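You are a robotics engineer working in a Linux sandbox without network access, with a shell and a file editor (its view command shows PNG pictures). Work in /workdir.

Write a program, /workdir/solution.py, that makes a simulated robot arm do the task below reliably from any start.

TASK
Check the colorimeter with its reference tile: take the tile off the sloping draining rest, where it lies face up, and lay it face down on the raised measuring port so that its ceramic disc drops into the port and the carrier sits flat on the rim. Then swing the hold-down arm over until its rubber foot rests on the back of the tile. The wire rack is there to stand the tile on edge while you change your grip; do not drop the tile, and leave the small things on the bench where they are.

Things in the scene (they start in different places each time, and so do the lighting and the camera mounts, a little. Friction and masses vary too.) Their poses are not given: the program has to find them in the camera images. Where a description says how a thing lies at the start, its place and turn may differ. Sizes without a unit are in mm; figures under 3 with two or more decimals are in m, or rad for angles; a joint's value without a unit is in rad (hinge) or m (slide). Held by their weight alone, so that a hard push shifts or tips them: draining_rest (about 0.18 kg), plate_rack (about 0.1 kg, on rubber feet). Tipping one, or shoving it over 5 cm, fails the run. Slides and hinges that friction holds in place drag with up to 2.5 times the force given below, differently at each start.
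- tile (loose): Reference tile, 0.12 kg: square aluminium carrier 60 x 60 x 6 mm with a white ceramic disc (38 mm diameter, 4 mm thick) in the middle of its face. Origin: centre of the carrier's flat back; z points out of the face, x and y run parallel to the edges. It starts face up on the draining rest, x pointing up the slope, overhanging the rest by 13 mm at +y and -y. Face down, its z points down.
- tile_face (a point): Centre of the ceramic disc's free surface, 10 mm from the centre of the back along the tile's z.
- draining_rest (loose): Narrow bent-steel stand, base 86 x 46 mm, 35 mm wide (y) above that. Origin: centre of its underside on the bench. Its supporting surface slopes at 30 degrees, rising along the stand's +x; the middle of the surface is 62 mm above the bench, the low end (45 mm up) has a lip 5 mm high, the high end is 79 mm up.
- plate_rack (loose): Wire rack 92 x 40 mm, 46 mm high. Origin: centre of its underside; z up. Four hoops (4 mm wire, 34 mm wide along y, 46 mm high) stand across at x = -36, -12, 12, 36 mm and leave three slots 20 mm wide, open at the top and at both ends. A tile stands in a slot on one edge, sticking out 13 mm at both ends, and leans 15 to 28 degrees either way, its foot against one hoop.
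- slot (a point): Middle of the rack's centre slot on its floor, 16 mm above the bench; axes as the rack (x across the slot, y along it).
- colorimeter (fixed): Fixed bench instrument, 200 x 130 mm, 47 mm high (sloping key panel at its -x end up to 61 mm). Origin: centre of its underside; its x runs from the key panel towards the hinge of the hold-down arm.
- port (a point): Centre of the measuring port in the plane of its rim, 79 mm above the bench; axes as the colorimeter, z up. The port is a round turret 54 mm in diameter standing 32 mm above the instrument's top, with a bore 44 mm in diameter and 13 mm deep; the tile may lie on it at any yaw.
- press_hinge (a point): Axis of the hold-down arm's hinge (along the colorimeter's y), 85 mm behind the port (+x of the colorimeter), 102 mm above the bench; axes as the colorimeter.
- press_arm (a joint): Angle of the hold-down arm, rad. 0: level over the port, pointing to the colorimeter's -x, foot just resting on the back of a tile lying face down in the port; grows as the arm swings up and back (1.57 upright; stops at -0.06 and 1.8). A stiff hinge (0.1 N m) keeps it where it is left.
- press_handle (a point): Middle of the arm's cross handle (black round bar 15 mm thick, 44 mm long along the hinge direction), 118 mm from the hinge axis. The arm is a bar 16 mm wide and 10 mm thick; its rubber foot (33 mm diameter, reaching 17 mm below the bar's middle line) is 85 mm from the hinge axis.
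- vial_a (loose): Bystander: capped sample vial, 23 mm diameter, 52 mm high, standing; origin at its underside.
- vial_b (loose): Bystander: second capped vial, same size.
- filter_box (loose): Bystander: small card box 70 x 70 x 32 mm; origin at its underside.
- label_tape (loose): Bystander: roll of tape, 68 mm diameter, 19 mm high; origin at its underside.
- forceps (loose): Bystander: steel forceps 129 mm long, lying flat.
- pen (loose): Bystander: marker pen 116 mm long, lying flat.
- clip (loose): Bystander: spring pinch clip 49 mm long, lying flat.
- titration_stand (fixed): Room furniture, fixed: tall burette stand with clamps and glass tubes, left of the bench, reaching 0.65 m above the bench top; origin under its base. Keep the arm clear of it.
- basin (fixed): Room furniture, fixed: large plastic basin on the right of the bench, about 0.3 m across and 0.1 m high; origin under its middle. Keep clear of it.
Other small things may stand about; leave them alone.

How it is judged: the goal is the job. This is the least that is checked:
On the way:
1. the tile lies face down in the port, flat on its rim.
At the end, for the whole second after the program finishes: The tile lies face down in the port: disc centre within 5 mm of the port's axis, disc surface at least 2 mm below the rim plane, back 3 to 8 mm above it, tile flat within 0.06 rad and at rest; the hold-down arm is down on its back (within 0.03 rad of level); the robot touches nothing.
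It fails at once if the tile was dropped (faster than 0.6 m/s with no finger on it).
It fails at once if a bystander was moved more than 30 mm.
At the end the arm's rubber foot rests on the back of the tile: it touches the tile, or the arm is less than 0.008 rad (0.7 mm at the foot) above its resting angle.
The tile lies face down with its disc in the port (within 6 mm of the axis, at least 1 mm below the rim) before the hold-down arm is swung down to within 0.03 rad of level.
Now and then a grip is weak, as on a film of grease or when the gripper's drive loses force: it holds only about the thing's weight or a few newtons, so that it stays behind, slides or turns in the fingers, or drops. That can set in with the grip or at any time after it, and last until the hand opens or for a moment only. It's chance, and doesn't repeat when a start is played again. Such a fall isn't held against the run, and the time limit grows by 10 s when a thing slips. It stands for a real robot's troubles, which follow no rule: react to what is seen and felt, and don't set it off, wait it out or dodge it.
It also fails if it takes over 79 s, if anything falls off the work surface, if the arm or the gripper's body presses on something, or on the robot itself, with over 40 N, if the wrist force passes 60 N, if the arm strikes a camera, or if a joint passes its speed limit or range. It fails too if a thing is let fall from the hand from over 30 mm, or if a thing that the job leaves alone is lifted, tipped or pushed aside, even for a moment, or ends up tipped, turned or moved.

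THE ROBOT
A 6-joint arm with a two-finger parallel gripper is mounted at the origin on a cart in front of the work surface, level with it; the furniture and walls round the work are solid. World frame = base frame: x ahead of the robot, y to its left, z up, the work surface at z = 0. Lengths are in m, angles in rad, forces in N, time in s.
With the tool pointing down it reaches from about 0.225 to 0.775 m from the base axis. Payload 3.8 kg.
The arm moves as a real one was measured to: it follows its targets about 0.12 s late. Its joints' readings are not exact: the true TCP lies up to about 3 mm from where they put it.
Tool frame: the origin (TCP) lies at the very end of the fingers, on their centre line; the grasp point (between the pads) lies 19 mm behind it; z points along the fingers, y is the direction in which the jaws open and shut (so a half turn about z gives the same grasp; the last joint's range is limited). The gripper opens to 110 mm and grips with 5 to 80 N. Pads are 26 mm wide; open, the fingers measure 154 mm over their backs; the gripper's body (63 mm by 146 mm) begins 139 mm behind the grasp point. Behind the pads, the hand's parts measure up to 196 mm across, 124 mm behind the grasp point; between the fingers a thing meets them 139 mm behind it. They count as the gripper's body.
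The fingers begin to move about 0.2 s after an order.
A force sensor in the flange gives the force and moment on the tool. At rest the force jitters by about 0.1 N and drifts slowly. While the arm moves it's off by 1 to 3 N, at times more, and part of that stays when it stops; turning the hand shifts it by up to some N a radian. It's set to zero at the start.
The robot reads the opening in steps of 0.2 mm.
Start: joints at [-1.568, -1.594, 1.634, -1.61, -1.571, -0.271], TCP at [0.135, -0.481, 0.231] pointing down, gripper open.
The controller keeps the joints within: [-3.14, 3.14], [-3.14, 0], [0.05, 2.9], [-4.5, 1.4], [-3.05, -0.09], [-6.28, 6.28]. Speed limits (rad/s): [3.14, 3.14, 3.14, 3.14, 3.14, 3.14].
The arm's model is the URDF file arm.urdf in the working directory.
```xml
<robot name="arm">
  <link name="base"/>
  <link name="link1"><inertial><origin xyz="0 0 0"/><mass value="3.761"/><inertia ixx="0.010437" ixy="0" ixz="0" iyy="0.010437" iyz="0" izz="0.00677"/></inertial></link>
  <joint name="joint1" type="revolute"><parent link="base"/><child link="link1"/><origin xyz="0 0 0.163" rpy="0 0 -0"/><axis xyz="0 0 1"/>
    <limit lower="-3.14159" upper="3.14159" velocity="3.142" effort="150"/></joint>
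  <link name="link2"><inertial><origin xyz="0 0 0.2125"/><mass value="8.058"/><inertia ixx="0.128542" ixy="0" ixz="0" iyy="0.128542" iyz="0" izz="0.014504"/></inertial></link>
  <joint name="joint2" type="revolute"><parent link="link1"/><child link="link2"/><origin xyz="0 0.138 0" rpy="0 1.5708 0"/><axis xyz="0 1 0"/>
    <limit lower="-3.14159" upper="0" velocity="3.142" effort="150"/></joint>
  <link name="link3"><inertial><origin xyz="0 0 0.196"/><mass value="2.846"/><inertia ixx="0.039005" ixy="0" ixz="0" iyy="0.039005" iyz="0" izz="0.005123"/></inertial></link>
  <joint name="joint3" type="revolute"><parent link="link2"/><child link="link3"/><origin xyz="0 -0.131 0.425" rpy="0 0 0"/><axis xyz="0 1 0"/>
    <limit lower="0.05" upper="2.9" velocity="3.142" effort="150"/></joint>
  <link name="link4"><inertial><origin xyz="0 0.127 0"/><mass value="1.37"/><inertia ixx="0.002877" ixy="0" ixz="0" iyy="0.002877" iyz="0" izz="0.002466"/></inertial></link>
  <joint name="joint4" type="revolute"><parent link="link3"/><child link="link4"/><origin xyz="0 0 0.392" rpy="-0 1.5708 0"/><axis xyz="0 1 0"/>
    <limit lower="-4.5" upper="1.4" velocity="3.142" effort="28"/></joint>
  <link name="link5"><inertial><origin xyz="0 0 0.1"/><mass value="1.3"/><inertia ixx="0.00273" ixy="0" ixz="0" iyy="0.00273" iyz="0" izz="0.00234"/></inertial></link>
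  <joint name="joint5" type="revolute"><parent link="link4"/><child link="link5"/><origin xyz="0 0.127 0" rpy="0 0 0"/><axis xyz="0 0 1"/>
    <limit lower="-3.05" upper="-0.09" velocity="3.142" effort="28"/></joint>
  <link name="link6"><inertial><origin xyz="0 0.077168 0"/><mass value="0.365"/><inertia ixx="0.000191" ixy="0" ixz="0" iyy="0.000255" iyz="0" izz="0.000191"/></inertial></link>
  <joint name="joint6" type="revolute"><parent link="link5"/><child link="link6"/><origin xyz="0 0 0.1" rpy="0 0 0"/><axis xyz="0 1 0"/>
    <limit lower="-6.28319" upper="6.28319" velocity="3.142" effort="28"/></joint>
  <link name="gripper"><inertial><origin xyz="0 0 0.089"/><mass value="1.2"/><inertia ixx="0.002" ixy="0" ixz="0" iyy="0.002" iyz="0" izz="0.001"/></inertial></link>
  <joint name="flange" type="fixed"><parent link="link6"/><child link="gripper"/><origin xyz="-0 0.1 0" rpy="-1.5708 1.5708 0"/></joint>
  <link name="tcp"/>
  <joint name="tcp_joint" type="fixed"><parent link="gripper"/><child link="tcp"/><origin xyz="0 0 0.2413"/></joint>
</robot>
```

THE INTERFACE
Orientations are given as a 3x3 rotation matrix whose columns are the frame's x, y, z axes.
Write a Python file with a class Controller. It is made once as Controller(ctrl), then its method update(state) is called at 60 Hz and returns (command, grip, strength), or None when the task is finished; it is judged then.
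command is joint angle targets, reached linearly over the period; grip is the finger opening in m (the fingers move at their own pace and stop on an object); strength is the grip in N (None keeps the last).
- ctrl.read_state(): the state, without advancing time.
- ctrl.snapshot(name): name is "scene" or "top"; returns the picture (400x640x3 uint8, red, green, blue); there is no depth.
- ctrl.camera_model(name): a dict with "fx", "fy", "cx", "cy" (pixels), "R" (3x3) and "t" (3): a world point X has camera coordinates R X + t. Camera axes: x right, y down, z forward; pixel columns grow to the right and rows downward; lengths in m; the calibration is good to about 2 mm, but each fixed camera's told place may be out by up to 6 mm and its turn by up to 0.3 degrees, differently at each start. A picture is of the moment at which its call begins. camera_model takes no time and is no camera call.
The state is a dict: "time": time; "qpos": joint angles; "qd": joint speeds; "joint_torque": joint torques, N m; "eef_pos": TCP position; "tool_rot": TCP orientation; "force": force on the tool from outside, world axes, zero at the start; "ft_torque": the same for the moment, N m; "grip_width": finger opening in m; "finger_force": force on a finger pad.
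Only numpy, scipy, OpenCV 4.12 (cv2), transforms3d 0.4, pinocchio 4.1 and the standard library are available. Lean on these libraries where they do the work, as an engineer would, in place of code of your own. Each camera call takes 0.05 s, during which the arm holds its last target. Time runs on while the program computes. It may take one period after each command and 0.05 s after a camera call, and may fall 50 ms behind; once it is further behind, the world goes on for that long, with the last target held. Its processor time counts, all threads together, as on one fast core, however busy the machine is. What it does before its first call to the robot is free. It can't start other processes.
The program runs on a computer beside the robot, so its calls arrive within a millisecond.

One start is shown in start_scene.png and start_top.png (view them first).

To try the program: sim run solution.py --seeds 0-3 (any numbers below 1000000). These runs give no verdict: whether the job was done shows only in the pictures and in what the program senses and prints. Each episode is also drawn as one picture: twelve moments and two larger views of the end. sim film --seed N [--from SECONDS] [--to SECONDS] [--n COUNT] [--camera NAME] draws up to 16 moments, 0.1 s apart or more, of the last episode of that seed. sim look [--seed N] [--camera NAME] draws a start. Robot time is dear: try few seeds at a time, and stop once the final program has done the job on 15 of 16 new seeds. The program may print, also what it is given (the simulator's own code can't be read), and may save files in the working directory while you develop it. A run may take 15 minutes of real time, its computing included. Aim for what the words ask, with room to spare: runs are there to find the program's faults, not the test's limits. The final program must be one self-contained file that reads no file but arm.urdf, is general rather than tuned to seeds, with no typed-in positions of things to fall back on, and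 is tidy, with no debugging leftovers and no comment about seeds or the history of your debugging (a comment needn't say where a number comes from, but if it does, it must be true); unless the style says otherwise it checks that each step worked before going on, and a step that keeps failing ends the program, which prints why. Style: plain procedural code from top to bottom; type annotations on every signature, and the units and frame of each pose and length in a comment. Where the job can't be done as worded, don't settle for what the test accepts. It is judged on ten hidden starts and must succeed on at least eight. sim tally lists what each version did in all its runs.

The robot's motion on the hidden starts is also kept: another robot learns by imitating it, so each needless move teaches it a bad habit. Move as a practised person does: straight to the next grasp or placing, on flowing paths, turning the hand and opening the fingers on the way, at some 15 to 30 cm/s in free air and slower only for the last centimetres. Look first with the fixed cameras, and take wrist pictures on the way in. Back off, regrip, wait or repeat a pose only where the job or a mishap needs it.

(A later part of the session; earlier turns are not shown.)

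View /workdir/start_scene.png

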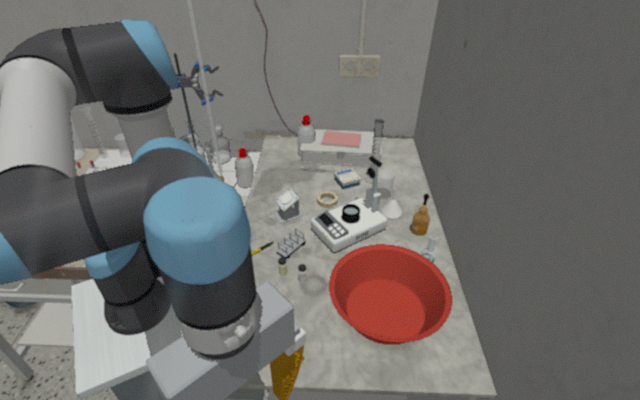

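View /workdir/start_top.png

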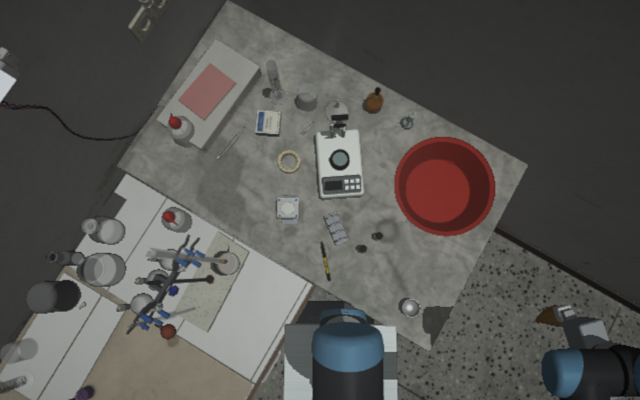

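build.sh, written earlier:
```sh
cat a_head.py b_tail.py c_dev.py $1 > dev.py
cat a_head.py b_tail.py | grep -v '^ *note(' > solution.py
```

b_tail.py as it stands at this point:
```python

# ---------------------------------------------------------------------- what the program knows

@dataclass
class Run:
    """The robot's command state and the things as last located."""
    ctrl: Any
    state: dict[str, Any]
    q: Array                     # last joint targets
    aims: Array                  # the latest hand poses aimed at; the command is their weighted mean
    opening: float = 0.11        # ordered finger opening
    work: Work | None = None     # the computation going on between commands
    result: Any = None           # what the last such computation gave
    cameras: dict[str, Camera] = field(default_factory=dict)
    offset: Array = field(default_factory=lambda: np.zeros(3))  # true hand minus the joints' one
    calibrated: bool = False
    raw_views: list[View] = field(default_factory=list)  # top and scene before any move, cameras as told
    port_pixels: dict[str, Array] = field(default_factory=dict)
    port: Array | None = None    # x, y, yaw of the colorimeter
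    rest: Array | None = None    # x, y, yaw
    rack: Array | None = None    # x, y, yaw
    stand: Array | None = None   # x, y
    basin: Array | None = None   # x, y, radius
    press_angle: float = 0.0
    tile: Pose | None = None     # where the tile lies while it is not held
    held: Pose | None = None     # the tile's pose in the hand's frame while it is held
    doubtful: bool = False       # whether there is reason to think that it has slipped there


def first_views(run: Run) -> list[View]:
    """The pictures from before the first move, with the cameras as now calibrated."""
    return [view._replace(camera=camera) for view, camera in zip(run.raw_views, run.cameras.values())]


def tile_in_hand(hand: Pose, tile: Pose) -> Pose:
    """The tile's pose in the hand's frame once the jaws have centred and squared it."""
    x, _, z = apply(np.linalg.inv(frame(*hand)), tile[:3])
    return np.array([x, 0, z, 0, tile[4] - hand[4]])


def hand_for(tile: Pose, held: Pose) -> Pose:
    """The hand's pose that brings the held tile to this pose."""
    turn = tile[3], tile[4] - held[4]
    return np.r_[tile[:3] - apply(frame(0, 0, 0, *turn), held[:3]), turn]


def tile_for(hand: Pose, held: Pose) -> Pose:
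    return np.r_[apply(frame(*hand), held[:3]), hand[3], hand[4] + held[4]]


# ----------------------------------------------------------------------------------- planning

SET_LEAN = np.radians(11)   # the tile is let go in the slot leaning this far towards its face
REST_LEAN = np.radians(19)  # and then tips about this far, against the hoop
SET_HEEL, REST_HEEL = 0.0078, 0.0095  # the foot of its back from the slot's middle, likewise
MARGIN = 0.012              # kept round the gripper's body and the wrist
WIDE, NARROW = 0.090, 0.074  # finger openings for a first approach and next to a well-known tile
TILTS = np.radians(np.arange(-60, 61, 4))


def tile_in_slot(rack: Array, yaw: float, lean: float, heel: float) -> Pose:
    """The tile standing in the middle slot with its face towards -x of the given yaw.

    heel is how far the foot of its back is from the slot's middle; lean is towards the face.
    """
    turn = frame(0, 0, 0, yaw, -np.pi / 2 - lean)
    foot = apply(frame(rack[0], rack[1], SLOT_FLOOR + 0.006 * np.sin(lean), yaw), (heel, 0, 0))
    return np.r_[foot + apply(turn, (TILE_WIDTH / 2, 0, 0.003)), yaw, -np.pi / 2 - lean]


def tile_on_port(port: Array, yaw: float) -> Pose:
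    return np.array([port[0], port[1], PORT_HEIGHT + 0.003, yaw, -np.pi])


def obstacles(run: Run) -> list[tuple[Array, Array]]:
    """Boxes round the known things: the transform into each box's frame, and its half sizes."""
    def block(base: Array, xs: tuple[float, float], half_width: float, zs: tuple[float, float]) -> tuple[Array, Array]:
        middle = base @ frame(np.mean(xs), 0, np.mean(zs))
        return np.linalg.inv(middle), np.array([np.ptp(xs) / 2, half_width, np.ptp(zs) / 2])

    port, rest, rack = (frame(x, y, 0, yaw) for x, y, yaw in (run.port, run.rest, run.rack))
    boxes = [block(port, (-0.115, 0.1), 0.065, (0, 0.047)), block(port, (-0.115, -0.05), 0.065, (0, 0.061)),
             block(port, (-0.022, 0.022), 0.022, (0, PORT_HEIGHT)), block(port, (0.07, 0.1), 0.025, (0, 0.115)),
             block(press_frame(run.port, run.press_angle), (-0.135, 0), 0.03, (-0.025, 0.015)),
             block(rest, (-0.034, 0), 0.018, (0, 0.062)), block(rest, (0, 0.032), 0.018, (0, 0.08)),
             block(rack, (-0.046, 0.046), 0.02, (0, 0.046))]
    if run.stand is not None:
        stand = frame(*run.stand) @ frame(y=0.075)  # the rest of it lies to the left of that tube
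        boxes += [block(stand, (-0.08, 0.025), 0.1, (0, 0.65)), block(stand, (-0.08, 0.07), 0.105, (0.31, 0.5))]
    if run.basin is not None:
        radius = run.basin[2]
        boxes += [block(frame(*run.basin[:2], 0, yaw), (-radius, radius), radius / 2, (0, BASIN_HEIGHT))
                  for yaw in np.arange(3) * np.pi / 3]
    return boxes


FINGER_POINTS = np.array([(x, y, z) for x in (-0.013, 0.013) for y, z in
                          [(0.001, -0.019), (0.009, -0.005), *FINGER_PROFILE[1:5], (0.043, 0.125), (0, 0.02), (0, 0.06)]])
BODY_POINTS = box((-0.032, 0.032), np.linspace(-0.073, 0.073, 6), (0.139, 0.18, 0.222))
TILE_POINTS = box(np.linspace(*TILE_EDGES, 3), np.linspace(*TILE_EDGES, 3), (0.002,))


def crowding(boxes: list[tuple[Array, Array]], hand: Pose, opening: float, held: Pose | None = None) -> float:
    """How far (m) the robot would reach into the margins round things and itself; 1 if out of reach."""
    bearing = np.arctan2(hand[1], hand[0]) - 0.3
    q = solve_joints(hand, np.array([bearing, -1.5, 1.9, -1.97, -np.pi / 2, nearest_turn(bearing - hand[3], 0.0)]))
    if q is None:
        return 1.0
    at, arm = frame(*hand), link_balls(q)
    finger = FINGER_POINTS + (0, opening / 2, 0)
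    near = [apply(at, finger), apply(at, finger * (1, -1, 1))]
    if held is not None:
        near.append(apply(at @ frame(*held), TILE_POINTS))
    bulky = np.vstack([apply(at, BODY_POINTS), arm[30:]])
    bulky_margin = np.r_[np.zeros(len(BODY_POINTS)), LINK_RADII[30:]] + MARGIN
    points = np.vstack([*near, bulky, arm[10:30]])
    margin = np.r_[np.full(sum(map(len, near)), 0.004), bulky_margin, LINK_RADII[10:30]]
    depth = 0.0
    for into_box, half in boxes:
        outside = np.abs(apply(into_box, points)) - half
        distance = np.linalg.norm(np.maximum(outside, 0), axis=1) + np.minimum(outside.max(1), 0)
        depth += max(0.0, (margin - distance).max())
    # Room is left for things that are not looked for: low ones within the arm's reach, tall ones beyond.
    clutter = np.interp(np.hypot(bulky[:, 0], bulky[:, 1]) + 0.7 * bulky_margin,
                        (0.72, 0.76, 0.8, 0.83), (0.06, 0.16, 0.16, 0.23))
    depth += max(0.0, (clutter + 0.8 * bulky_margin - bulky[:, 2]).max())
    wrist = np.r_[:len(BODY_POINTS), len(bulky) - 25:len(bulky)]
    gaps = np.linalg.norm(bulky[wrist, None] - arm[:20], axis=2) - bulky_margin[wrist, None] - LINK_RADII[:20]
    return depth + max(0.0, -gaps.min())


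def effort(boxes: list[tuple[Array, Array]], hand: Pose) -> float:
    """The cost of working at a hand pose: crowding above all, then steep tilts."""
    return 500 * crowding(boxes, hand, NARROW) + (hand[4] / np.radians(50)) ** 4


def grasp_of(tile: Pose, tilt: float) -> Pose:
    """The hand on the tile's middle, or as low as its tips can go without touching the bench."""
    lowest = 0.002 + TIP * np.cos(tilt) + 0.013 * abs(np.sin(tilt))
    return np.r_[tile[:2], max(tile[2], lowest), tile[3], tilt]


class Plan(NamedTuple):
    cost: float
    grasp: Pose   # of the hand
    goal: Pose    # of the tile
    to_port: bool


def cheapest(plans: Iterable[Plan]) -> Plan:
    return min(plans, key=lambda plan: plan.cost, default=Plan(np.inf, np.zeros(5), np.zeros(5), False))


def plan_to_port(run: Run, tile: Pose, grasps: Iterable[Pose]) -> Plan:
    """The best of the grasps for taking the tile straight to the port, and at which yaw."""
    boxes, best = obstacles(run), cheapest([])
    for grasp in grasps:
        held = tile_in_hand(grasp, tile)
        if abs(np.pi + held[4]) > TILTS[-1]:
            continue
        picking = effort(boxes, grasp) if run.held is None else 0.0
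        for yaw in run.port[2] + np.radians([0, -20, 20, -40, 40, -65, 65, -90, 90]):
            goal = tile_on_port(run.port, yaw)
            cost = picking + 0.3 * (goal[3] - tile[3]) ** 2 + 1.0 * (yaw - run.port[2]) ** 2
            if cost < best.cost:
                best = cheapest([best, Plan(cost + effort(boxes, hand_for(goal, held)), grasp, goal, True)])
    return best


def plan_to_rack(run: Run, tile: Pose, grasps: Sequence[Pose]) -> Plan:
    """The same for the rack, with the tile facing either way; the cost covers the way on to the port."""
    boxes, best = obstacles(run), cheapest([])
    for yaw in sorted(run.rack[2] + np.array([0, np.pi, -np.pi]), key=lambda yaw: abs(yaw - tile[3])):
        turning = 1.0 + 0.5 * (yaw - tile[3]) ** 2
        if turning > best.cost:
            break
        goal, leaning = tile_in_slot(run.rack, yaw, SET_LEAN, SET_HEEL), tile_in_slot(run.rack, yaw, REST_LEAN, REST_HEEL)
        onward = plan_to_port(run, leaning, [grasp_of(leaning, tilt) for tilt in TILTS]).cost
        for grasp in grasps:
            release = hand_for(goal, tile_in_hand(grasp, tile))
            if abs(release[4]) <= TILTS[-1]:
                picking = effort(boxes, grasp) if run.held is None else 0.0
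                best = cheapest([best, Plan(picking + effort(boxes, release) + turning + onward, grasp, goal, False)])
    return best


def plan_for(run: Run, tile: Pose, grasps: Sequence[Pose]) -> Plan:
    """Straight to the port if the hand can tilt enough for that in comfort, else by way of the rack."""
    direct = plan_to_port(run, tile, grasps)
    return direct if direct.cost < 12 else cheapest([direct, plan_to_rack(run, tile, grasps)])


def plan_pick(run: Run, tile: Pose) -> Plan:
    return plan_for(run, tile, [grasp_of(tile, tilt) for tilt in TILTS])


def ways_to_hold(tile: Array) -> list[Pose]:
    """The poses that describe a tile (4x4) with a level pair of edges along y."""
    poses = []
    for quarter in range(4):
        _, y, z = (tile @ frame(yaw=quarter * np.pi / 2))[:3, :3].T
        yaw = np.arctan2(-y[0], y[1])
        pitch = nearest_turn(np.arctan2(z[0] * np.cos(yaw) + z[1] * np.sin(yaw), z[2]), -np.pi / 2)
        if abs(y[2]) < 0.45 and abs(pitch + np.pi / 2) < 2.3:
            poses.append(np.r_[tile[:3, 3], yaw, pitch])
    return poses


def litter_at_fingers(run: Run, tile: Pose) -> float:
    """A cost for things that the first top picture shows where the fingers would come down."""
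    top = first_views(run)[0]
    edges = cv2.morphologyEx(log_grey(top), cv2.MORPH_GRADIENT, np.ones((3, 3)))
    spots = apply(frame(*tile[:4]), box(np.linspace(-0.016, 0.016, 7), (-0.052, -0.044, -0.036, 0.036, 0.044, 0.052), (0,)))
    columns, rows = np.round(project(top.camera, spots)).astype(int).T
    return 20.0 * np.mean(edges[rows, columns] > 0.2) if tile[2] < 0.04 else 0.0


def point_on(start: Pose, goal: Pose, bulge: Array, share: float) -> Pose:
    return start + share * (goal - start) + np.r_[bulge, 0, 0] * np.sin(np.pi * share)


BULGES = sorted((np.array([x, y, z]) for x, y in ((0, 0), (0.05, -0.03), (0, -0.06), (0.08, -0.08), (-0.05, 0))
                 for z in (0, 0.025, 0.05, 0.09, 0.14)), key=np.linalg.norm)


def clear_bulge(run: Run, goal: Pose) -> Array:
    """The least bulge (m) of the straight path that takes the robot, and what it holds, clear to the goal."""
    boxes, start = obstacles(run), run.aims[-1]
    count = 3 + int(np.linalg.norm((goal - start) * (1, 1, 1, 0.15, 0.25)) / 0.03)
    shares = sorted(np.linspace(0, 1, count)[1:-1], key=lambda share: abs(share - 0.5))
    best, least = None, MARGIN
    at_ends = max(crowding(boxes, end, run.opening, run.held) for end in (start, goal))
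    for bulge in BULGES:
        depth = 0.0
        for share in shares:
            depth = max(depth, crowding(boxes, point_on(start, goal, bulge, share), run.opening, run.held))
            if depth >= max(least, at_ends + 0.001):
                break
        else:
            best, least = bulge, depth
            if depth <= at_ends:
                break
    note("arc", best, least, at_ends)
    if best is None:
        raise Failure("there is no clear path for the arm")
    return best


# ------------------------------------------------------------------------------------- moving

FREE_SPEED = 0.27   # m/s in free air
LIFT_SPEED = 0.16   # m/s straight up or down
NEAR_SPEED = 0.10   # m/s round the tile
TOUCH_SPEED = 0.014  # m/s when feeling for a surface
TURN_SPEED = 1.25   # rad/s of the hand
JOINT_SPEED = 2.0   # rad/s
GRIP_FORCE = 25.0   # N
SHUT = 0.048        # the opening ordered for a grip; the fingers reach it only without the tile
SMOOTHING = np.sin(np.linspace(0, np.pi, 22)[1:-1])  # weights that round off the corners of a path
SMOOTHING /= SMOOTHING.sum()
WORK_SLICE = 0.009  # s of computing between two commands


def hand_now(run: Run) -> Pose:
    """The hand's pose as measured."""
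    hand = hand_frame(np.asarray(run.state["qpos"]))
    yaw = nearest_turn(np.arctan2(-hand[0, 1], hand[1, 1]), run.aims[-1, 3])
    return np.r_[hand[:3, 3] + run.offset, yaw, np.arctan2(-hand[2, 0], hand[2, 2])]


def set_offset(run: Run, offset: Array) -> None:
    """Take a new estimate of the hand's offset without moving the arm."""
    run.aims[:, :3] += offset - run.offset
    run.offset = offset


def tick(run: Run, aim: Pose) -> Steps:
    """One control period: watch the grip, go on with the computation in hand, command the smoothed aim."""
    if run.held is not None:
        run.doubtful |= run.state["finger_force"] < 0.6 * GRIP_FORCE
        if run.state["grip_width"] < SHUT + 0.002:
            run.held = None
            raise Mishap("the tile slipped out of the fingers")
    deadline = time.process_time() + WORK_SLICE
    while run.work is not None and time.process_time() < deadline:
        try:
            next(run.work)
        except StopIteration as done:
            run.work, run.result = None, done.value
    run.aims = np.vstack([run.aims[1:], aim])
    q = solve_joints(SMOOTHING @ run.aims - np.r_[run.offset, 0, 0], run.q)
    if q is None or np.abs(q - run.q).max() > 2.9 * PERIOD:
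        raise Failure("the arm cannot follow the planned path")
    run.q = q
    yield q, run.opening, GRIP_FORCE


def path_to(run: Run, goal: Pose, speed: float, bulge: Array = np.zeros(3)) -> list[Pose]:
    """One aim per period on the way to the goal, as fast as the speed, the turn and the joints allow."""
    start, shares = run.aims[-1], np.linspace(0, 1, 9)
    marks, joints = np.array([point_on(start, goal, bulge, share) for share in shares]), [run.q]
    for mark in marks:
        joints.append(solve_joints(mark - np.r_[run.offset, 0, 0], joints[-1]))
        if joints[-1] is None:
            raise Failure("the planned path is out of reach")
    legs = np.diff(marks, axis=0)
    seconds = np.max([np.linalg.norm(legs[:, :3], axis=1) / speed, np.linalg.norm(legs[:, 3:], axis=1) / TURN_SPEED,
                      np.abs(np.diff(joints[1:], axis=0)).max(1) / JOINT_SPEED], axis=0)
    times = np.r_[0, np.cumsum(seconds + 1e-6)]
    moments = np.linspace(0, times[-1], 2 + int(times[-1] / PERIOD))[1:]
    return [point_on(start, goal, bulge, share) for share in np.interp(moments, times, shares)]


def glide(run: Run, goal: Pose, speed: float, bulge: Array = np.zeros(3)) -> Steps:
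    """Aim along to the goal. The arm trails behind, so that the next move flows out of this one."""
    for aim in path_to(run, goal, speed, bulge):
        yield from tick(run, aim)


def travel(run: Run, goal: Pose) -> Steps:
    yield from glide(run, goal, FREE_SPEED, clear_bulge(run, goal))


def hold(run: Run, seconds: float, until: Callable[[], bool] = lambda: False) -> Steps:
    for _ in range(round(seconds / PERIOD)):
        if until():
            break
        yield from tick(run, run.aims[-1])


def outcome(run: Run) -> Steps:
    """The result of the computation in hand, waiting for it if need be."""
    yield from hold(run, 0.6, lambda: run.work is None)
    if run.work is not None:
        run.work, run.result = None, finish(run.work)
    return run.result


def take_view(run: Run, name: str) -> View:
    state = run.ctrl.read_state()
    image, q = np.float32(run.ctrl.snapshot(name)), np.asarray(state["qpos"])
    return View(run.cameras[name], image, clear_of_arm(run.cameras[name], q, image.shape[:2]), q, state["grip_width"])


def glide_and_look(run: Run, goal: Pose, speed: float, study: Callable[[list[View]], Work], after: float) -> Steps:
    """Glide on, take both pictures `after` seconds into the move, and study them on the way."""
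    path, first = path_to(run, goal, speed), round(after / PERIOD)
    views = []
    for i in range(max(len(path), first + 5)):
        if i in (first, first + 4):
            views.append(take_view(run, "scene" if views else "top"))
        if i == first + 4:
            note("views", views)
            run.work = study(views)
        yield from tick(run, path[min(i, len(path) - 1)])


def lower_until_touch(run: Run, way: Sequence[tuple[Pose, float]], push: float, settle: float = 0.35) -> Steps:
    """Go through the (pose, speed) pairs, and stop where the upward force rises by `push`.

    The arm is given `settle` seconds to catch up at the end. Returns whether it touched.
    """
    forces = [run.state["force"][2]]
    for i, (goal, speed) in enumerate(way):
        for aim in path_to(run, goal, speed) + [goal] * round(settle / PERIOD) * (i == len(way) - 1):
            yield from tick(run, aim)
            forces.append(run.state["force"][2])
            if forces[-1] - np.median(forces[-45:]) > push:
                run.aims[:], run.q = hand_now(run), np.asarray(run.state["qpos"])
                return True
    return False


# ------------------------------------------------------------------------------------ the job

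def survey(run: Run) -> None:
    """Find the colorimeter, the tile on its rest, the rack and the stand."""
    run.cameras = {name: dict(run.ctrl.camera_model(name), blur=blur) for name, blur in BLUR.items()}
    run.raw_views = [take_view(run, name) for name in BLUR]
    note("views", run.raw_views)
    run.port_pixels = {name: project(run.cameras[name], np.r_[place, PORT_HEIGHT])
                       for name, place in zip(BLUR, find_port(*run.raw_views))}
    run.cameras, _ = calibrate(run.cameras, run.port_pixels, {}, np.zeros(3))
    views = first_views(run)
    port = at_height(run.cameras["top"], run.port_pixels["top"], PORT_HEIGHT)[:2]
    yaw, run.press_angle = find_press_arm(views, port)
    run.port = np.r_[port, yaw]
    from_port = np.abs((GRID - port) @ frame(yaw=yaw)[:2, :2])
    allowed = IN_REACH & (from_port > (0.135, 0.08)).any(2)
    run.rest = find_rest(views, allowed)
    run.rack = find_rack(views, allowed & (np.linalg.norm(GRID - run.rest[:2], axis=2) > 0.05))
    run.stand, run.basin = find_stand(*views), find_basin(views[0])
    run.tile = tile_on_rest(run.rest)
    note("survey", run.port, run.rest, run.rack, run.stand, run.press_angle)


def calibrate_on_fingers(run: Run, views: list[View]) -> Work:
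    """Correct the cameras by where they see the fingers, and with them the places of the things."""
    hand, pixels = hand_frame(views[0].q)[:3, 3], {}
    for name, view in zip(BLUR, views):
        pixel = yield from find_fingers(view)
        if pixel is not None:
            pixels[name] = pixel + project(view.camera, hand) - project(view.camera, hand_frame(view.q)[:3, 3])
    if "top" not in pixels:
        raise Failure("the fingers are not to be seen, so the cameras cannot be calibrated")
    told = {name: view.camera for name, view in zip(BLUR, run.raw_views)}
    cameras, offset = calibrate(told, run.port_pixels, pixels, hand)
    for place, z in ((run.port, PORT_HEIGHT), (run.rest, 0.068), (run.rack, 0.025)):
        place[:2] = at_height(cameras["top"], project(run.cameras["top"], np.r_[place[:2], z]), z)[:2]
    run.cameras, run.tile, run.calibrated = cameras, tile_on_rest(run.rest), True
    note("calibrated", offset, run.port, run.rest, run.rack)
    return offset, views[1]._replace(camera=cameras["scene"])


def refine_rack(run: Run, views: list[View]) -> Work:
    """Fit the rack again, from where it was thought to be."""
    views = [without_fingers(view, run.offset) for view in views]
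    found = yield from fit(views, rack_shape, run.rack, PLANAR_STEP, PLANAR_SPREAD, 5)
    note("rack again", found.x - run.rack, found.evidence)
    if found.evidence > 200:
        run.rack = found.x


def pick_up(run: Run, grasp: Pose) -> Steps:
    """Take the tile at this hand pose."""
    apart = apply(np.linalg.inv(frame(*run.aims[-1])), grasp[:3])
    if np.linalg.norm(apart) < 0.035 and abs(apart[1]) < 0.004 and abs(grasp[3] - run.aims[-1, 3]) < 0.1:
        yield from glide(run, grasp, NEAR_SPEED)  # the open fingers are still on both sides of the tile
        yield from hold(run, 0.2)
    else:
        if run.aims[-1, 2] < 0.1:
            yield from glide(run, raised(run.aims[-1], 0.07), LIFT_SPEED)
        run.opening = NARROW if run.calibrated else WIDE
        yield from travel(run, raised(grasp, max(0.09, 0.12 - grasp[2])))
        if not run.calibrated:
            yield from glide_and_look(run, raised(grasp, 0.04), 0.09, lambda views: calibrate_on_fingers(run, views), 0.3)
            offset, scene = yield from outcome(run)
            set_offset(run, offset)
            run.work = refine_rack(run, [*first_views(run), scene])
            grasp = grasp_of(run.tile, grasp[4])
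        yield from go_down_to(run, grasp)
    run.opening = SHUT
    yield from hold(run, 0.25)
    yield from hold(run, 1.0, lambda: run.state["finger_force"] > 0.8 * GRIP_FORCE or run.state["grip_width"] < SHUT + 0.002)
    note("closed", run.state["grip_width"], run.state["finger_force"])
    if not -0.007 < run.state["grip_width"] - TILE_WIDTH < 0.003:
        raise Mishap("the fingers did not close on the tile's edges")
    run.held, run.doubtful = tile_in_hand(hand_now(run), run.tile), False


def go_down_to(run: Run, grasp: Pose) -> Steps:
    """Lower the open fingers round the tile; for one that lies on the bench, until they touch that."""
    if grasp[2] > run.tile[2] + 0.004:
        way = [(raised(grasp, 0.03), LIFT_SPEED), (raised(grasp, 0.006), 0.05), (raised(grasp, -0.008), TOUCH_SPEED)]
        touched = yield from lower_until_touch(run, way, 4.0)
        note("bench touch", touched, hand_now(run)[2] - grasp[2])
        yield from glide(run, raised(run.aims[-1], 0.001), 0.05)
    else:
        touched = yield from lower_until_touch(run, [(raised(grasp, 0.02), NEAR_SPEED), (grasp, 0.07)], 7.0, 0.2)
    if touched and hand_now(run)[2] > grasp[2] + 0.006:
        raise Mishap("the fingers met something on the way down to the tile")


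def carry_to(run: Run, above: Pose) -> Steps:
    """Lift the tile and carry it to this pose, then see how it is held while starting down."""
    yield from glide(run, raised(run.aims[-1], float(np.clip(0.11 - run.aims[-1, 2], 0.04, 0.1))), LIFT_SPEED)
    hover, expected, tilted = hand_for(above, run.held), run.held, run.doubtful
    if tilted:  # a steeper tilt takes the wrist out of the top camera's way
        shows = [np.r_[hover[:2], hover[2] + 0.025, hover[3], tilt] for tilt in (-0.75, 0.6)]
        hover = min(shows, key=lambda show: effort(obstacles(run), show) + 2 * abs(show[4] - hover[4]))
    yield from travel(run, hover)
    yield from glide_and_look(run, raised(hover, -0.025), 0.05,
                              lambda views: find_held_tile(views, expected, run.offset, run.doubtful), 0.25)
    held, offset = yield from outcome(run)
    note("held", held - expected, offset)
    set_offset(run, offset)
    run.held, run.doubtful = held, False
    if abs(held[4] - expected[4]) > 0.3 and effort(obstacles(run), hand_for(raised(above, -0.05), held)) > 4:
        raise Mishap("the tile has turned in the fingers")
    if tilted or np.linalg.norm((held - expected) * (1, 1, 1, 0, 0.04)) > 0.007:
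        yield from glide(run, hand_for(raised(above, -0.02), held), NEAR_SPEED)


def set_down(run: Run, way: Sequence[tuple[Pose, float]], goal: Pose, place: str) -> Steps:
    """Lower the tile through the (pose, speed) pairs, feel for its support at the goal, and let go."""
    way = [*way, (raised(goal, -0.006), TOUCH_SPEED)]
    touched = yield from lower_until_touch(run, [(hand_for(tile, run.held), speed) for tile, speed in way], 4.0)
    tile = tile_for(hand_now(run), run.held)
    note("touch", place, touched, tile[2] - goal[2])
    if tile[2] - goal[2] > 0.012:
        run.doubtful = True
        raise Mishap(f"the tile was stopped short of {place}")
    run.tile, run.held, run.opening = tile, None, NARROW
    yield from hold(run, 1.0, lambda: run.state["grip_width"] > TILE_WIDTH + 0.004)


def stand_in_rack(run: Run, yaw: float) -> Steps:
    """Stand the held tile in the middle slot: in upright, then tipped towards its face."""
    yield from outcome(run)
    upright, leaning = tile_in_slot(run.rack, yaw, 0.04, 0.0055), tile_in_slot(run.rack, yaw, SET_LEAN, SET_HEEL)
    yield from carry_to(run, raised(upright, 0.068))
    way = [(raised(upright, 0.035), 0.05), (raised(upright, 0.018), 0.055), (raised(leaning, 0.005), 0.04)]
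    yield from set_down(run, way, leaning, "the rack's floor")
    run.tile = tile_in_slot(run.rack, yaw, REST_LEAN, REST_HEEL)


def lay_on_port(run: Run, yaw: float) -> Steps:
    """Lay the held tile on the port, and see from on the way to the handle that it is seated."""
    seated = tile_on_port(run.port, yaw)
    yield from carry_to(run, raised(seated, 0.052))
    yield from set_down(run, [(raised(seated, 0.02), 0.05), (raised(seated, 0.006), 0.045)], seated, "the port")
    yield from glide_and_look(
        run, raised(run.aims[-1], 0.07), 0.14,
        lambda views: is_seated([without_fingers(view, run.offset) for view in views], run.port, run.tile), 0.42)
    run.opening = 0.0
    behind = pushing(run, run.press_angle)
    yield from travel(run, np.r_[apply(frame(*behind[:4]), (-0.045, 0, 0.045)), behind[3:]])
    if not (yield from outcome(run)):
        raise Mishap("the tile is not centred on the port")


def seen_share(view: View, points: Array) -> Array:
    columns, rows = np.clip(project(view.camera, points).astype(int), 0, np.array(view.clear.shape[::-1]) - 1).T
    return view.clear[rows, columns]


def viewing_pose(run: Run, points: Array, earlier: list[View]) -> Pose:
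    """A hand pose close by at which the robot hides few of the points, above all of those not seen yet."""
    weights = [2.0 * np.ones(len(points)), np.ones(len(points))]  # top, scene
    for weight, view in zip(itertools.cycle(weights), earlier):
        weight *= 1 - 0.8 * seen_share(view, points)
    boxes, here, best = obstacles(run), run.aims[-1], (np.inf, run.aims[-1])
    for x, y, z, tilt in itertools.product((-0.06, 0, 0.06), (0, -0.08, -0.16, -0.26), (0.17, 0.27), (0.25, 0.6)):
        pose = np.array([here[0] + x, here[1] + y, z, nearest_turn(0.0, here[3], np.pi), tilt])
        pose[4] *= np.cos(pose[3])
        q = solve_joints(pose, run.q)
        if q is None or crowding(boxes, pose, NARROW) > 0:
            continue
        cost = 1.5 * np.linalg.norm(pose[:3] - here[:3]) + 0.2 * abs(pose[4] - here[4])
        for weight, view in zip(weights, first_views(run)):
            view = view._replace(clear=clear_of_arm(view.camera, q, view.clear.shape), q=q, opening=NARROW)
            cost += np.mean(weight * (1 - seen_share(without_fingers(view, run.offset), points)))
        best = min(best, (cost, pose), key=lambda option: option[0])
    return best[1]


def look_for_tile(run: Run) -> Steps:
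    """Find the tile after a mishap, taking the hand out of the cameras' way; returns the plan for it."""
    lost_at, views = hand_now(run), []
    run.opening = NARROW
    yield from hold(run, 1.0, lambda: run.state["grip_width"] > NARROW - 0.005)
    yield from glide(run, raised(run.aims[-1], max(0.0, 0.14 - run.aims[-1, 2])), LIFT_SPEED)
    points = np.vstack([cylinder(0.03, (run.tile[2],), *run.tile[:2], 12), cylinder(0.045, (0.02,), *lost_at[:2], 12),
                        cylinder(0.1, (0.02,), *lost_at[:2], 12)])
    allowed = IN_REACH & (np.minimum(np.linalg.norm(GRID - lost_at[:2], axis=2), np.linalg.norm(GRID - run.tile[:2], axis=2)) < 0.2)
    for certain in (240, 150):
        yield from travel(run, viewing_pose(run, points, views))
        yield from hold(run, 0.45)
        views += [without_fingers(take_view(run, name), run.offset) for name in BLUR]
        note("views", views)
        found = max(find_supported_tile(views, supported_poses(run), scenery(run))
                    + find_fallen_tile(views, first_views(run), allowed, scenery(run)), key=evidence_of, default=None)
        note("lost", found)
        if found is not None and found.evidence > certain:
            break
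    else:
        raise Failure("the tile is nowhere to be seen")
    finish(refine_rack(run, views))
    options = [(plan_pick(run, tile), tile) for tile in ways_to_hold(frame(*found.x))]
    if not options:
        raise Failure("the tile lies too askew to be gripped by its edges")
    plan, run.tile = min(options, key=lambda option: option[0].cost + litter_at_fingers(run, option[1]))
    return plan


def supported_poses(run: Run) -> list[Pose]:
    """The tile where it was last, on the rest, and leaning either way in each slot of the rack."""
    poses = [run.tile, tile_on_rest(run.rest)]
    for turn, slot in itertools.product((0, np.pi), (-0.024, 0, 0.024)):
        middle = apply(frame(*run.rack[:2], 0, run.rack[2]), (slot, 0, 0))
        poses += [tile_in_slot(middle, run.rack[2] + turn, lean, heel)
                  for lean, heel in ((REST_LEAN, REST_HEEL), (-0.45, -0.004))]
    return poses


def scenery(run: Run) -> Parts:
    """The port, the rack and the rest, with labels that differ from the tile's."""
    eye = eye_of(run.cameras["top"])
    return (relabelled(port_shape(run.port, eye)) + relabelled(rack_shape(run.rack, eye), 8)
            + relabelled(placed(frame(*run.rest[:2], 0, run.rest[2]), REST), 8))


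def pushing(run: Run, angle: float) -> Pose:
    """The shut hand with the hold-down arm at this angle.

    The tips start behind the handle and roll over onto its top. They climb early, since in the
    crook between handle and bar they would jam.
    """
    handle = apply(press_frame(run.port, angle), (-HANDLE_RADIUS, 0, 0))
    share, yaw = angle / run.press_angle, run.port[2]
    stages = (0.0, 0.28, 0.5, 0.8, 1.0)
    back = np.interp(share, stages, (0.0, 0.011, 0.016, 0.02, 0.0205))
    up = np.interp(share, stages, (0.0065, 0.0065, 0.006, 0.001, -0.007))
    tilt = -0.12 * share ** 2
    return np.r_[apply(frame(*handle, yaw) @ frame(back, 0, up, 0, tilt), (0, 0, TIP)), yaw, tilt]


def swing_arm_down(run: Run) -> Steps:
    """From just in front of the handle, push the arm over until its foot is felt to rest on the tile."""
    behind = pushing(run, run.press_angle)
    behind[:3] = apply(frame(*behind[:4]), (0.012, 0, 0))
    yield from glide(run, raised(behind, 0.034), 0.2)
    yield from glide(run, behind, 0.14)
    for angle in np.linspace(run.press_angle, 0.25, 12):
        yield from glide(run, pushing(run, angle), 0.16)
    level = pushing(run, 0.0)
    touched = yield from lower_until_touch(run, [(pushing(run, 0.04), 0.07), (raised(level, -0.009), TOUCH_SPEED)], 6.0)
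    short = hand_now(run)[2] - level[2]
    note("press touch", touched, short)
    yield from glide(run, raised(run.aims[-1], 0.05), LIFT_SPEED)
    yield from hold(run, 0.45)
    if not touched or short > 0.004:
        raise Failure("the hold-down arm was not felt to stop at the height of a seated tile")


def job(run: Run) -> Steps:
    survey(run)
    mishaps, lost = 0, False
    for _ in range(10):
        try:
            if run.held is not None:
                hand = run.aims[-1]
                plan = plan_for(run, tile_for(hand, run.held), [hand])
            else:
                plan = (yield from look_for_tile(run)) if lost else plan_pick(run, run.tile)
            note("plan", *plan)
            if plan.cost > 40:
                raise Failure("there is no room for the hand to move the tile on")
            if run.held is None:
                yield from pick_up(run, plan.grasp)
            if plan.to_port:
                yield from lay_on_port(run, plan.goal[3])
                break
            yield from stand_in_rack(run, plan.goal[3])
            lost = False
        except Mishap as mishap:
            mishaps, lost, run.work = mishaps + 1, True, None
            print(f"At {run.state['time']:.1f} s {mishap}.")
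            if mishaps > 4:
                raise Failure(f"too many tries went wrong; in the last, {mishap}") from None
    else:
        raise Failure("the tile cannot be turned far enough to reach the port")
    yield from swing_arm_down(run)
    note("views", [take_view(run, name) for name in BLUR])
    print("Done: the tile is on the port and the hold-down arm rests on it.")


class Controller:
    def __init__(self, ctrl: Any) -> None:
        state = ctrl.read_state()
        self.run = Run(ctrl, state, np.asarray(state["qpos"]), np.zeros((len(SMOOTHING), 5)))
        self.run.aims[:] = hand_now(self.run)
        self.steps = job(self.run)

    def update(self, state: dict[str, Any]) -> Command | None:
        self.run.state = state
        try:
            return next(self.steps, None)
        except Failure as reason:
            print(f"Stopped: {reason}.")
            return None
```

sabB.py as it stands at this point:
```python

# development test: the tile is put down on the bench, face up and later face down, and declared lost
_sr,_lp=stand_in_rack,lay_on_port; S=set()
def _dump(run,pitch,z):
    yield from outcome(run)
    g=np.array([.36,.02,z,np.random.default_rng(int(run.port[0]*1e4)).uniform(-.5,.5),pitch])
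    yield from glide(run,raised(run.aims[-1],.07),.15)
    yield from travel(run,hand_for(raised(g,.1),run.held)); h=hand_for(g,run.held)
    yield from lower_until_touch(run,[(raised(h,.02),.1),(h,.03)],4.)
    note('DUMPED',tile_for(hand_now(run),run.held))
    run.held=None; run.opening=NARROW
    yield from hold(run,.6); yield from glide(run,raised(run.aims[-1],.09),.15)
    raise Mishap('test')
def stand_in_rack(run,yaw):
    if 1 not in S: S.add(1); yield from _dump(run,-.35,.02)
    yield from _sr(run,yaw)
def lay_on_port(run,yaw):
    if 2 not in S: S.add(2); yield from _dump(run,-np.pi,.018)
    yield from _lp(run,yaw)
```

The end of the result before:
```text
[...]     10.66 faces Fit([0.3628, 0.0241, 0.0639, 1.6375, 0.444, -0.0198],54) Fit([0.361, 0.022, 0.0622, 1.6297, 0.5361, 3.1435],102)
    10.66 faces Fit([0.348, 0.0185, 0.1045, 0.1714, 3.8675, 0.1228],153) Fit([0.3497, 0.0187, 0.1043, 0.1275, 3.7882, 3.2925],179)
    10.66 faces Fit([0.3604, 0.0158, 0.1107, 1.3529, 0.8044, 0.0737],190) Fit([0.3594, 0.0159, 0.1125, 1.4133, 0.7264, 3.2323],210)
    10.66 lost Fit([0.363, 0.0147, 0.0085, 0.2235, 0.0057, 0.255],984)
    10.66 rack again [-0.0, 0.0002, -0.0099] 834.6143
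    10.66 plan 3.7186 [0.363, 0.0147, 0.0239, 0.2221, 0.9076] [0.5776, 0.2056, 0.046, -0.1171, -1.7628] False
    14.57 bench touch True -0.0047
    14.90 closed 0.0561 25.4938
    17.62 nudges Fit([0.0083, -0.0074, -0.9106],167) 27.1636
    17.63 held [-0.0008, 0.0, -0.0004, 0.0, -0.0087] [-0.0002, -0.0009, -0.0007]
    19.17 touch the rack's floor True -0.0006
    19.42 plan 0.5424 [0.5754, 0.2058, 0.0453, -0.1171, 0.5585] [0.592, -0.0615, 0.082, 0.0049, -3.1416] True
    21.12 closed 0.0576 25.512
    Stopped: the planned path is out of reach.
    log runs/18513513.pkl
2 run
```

```bash
cd /workdir; mv runs/18541158.pkl runs/18513513.pkl sab/; python - <<'E'
s=open('b_tail.py').read()
s=s.replace("    to_port: bool\n",'    place: str    # "port", "rack" or "rest"\n').replace("np.zeros(5), np.zeros(5), False))",'np.zeros(5), np.zeros(5), "port"))').replace("grasp, goal, True)",'grasp, goal, "port")').replace("grasp, goal, False)",'grasp, goal, "rack")')
s=s.replace("picking = effort(boxes, grasp) if run.held is None else 0.0","picking = picking_effort(run, boxes, grasp)")
s=s.replace('''class Plan(''','''def picking_effort(run: Run, boxes: list[tuple[Array, Array]], grasp: Pose) -> float:
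    """Nothing if the tile is held already, and much for a grasp like one that was found blocked."""
    if run.held is not None:
        return 0.0
    return effort(boxes, grasp) + 15 * sum(np.abs((grasp - other) / (0.01, 0.01, 0.01, 0.3, 0.25)).max() < 1
                                           for other in run.blocked)


class Plan(''')
s=s.replace("    doubtful: bool = False ","    blocked: list[Pose] = field(default_factory=list)  # grasps that the fingers could not get down to\n    doubtful: bool = False ")
s=s.replace('''        raise Mishap("the fingers met''','''        run.blocked.append(grasp)
        raise Mishap("the fingers met''')
a=s.index("def plan_for("); b=s.index("def plan_pick")
s=s[:a]+'''def plan_to_rest(run: Run, tile: Pose, grasps: Sequence[Pose]) -> Plan:
    """The same for putting a face-up tile back on the rest, to start the job afresh."""
    boxes, goal = obstacles(run), tile_on_rest(run.rest)
    if np.linalg.norm(tile[:3] - goal[:3]) < 0.01:
        return cheapest([])
    goal[:3] = apply(frame(*goal), (0.002, 0, 0))  # just up the slope from the lip
    releases = [(grasp, hand_for(goal, tile_in_hand(grasp, tile))) for grasp in grasps]
    return cheapest(Plan(7 + picking_effort(run, boxes, grasp) + effort(boxes, release) + 0.5 * (goal[3] - tile[3]) ** 2,
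                         grasp, goal, "rest") for grasp, release in releases if abs(release[4]) <= TILTS[-1])


def plan_for(run: Run, tile: Pose, grasps: Sequence[Pose]) -> Plan:
    """Straight to the port if the hand can tilt enough for that in comfort, else by a way round."""
    direct = plan_to_port(run, tile, grasps)
    if direct.cost < 12:
        return direct
    return cheapest([direct, plan_to_rack(run, tile, grasps), plan_to_rest(run, tile, grasps)])


'''+s[b:]
s=s.replace('''def lay_on_port(''','''def lay_on_rest(run: Run, goal: Pose) -> Steps:
    yield from carry_to(run, raised(goal, 0.055))
    yield from set_down(run, [(raised(goal, 0.02), 0.05), (raised(goal, 0.005), 0.045)], goal, "the rest")
    run.tile = tile_on_rest(run.rest)


def lay_on_port(''')
s=s.replace('''            if plan.to_port:
''','''            if plan.place == "port":
''').replace('''            yield from stand_in_rack(run, plan.goal[3])
''','''            yield from stand_in_rack(run, plan.goal[3]) if plan.place == "rack" else lay_on_rest(run, plan.goal)
''')
open('b_tail.py','w').write(s)
s=open('sabB.py').read()
s=s.replace("    g=np.array([.36,.02,z,","""    top=first_views(run)[0]; e=on_grid(top,cv2.morphologyEx(log_grey(top),cv2.MORPH_GRADIENT,np.ones((3,3))),0.)>.2
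    D=cv2.distanceTransform(np.uint8(~e),cv2.DIST_L2,3)*CELL; c=np.where((D>.05)&(GRID[...,0]>.44),np.linalg.norm(GRID-run.rack[:2],axis=2),9); xy=GRID.reshape(-1,2)[c.argmin()]
    g=np.array([*xy,z,""")
open('sabB.py','w').write(s)
E
sh build.sh; sim run dev.py --seeds 20-31 > r1.txt; cat > summ.py <<'E'
import sys,re
for l in open(sys.argv[1]):
    l=l.rstrip()
    if l.startswith('seed') and 'drawn' not in l: print('\n'+l,end='')
    elif 'peaks' in l: print(' ',l.split(': {')[1],end='\n   ')
    else:
        m=re.match(r'\s+([\d.]+) (\w+) (.*)',l)
        if m:
            k=m[2]
            if k=='plan': print(f'plan {float(m[3].split()[0]):.1f} {m[3].split()[-1]};',end=' ')
            elif k in('touch','press','bench'): print(m[3].split()[-2][0]+f'{float(m[3].split()[-1])*1e3:.1f};',end=' ')
            elif k=='held': v=eval(m[3].split('] ')[0]+']'); print(f'held({v[0]*1e3:.0f},{v[2]*1e3:.0f},{v[4]:.2f});',end=' ')
            elif k in('seated','lost','rivals'): print(k,m[3][:110]+';',end=' ')
        elif 'drawn' not in l and 'printed' not in l: print('<'+l.strip()[:150]+'>',end=' ')
print()
E
python summ.py r1.txt
```

```text

seed 20: ran (2.54 s, 1.14 s of it while the program computed)  'wrist_N': 0.04, 'joint_speed': 0.0}
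   <Stopped: the rack is not to be seen.> <log runs/18605455.pkl> 
seed 21: ran (21.72 s, 2.07 s of it while the program computed)  'wrist_N': 9.17, 'joint_speed': 0.57}
   plan 3.0 rack; rivals [0.0, 1.3735, -7.1157, 5.6021, -5.0] [-0.0085, -0.0005, -0.3176] 99.5522; held(0,0,-0.00); T5.9; plan 0.8 port; held(-2,1,-0.02); T0.1; seated [-0.0011, 0.0] 291.7874; T-1.9; <Done: the tile is on the port and the hold-down arm rests on it.> <log runs/18650299.pkl> 
seed 22: ran (20.28 s, 0.93 s of it while the program computed)  'wrist_N': 9.33, 'joint_speed': 0.59}
   plan 2.0 rack; held(-1,1,-0.01); T2.1; plan 0.5 port; held(-1,0,-0.01); T2.9; seated [0.0005, 0.0008] 231.9795; T-0.7; <Done: the tile is on the port and the hold-down arm rests on it.> <log runs/18645946.pkl> 
seed 23: ran (2.14 s, 0.74 s of it while the program computed)  'wrist_N': 0.04, 'joint_speed': 0.0}
   <Stopped: the rack is not to be seen.> <log runs/18605562.pkl> 
seed 24: ran (20.64 s, 1.07 s of it while the program computed)  'wrist_N': 9.63, 'joint_speed': 0.63}
   plan 2.0 rack; held(0,-0,-0.00); T1.1; plan 0.5 port; held(-1,0,0.01); T2.3; seated [0.0007, 0.0004] 531.9861; T-1.3; <Done: the tile is on the port and the hold-down arm rests on it.> <log runs/18665330.pkl> 
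seed 25: ran (20.9 s, 0.83 s of it while the program computed)  'wrist_N': 7.96, 'joint_speed': 0.59}
   plan 2.3 rack; held(-2,1,-0.01); T0.9; plan 0.6 port; held(-0,1,-0.00); T3.5; seated [-0.0007, 0.0022] 158.4297; T-1.1; <Done: the tile is on the port and the hold-down arm rests on it.> <log runs/18665897.pkl> 
seed 26: ran (23.99 s, 3.26 s of it while the program computed)  'wrist_N': 8.03, 'joint_speed': 0.6}
   plan 2.1 rack; rivals [0.0, -7.4292, -28.6123, -24.623, -13.8032] [-0.0077, -0.0135, 0.2622] 169.7322; held(0,0,-0.00); T2.5; plan 0.5 port; held(1,0,0.00); T3.7; seated [0.0003, -0.0008] 336.5889; T-2.1; <Done: the tile is on the port and the hold-down arm rests on it.> <log runs/18717647.pkl> 
seed 27: ran (21.37 s, 1.52 s of it while the program computed)  'wrist_N': 9.22, 'joint_speed': 0.62}
   plan 2.1 rack; held(2,0,-0.01); T0.3; plan 0.5 port; held(1,-1,0.00); T0.9; seated [-0.0007, 0.0007] 281.2405; T-2.3; <Done: the tile is on the port and the hold-down arm rests on it.> <log runs/18706206.pkl> 
seed 28: ran (23.45 s, 2.68 s of it while the program computed)  'wrist_N': 8.26, 'joint_speed': 0.61}
   plan 2.5 rack; rivals [0.0, -11.394, 69.4622, 355.8728, 328.9238] [0.0001, -0.0002, -0.0348] 605.9104; held(0,0,-0.02); T2.9; plan 0.7 port; held(1,-1,0.00); T2.6; seated [-0.0008, -0.0] 375.0054; T-3.0; <Done: the tile is on the port and the hold-down arm rests on it.> <log runs/18726001.pkl> 
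seed 29: ran (32.1 s, 8.97 s of it while the program computed)  'wrist_N': 9.42, 'joint_speed': 0.61}
   plan 10.5 rack; rivals [0.0, -58.5903, -90.7717, -68.9023, -59.3801] [-0.0066, -0.031, 0.6735] 92.0461; held(-1,-0,0.01); T22.4; <At 11.1 s the tile was stopped short of the rack's floor.> plan 3.2 rack; rivals [0.0, -250.2686, -169.7705, -250.7026, -122.6738] [-0.0018, -0.034, -0.6488] 181.3032; held(-2,-34,-0.65); T27.2; <At 15.8 s the tile was stopped short of the rack's floor.> plan 1.0 rack; rivals [0.0, -304.2915, -310.2065, -329.1079, -276.3696] [0.0196, -0.0154, -0.5684] 182.5898; held(20,-15,-0.57); T18.0; <At 19.8 s the tile was stopped short of the rack's floor.> plan 0.6 port; rivals [0.0, -49.8433, -29.0049, 1.2397, 15.5342] [-0.0002, 0.0078, -0.2981] 559.9521; held(-2,-0,0.00); T8.0; seated [-0.0061, 0.0057] -824.1567; <At 26.2 s the tile is not centred on the port.> lost Fit([0.4771, 0.0694, 0.0417, 3.085, -1.0742, 0.0005],-37); lost Fit([0.4773, 0.0692, 0.0414, 3.0864, -1.0539, 0.0005],-64); <Stopped: the tile is nowhere to be seen.> <log runs/18776802.pkl> 
seed 30: ran (20.96 s, 0.89 s of it while the program computed)  'wrist_N': 8.24, 'joint_speed': 0.63}
   plan 2.8 rack; held(-0,1,0.00); T1.9; plan 1.1 port; held(-1,-1,-0.00); T0.8; seated [-0.0005, -0.0007] 685.438; T-1.2; <Done: the tile is on the port and the hold-down arm rests on it.> <log runs/18766200.pkl> 
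seed 31: ran (59.59 s, 10.74 s of it while the program computed)  'wrist_N': 14.99, 'joint_speed': 0.57}
   plan 8.9 rack; held(-2,0,0.01); T1.1; plan 3.0 port; rivals [0.0, -2.2983, -39.5171, -7.1597, -17.5122] [-0.0079, -0.0035, -0.0779] 396.9233; held(-4,1,-0.00); T1.0; seated [-0.0057, 0.006] 385.0037; <At 21.3 s the tile is not centred on the port.> lost Fit([0.4846, 0.0414, 0.0819, 0.5862, 3.1219, 0.0057],808); plan 0.1 port; held(2,1,0.01); T3.4; seated [0.003, 0.0027] 43.5908; <At 30.5 s the tile is not centred on the port.> lost Fit([0.483, 0.0407, 0.0825, 1.4487, 3.1634, 0.0365],819); plan 0.0 port; held(1,0,-0.00); T2.5; seated [0.0002, 0.0011] 85.4121; <At 39.8 s the tile is not centred on the port.> lost Fit([0.4832, 0.0412, 0.0822, 1.4504, 3.172, 0.0303],849); plan 0.0 port; held(1,0,-0.00); T2.3; seated [0.0005, 0.0012] 84.4233; <At 49.2 s the tile is not centred on the port.> lost Fit([0.4831, 0.0407, 0.0825, 1.4515, 3.1642, 0.0341],846); plan 0.0 port; held(1,0,-0.00); T2.3; seated [0.0001, 0.0009] 96.3906; <At 58.3 s the tile is not centred on the port.> <Stopped: too many tries went wrong; in the last, the tile is not centred on the port.> <log runs/18835421.pkl> <12 run>
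```

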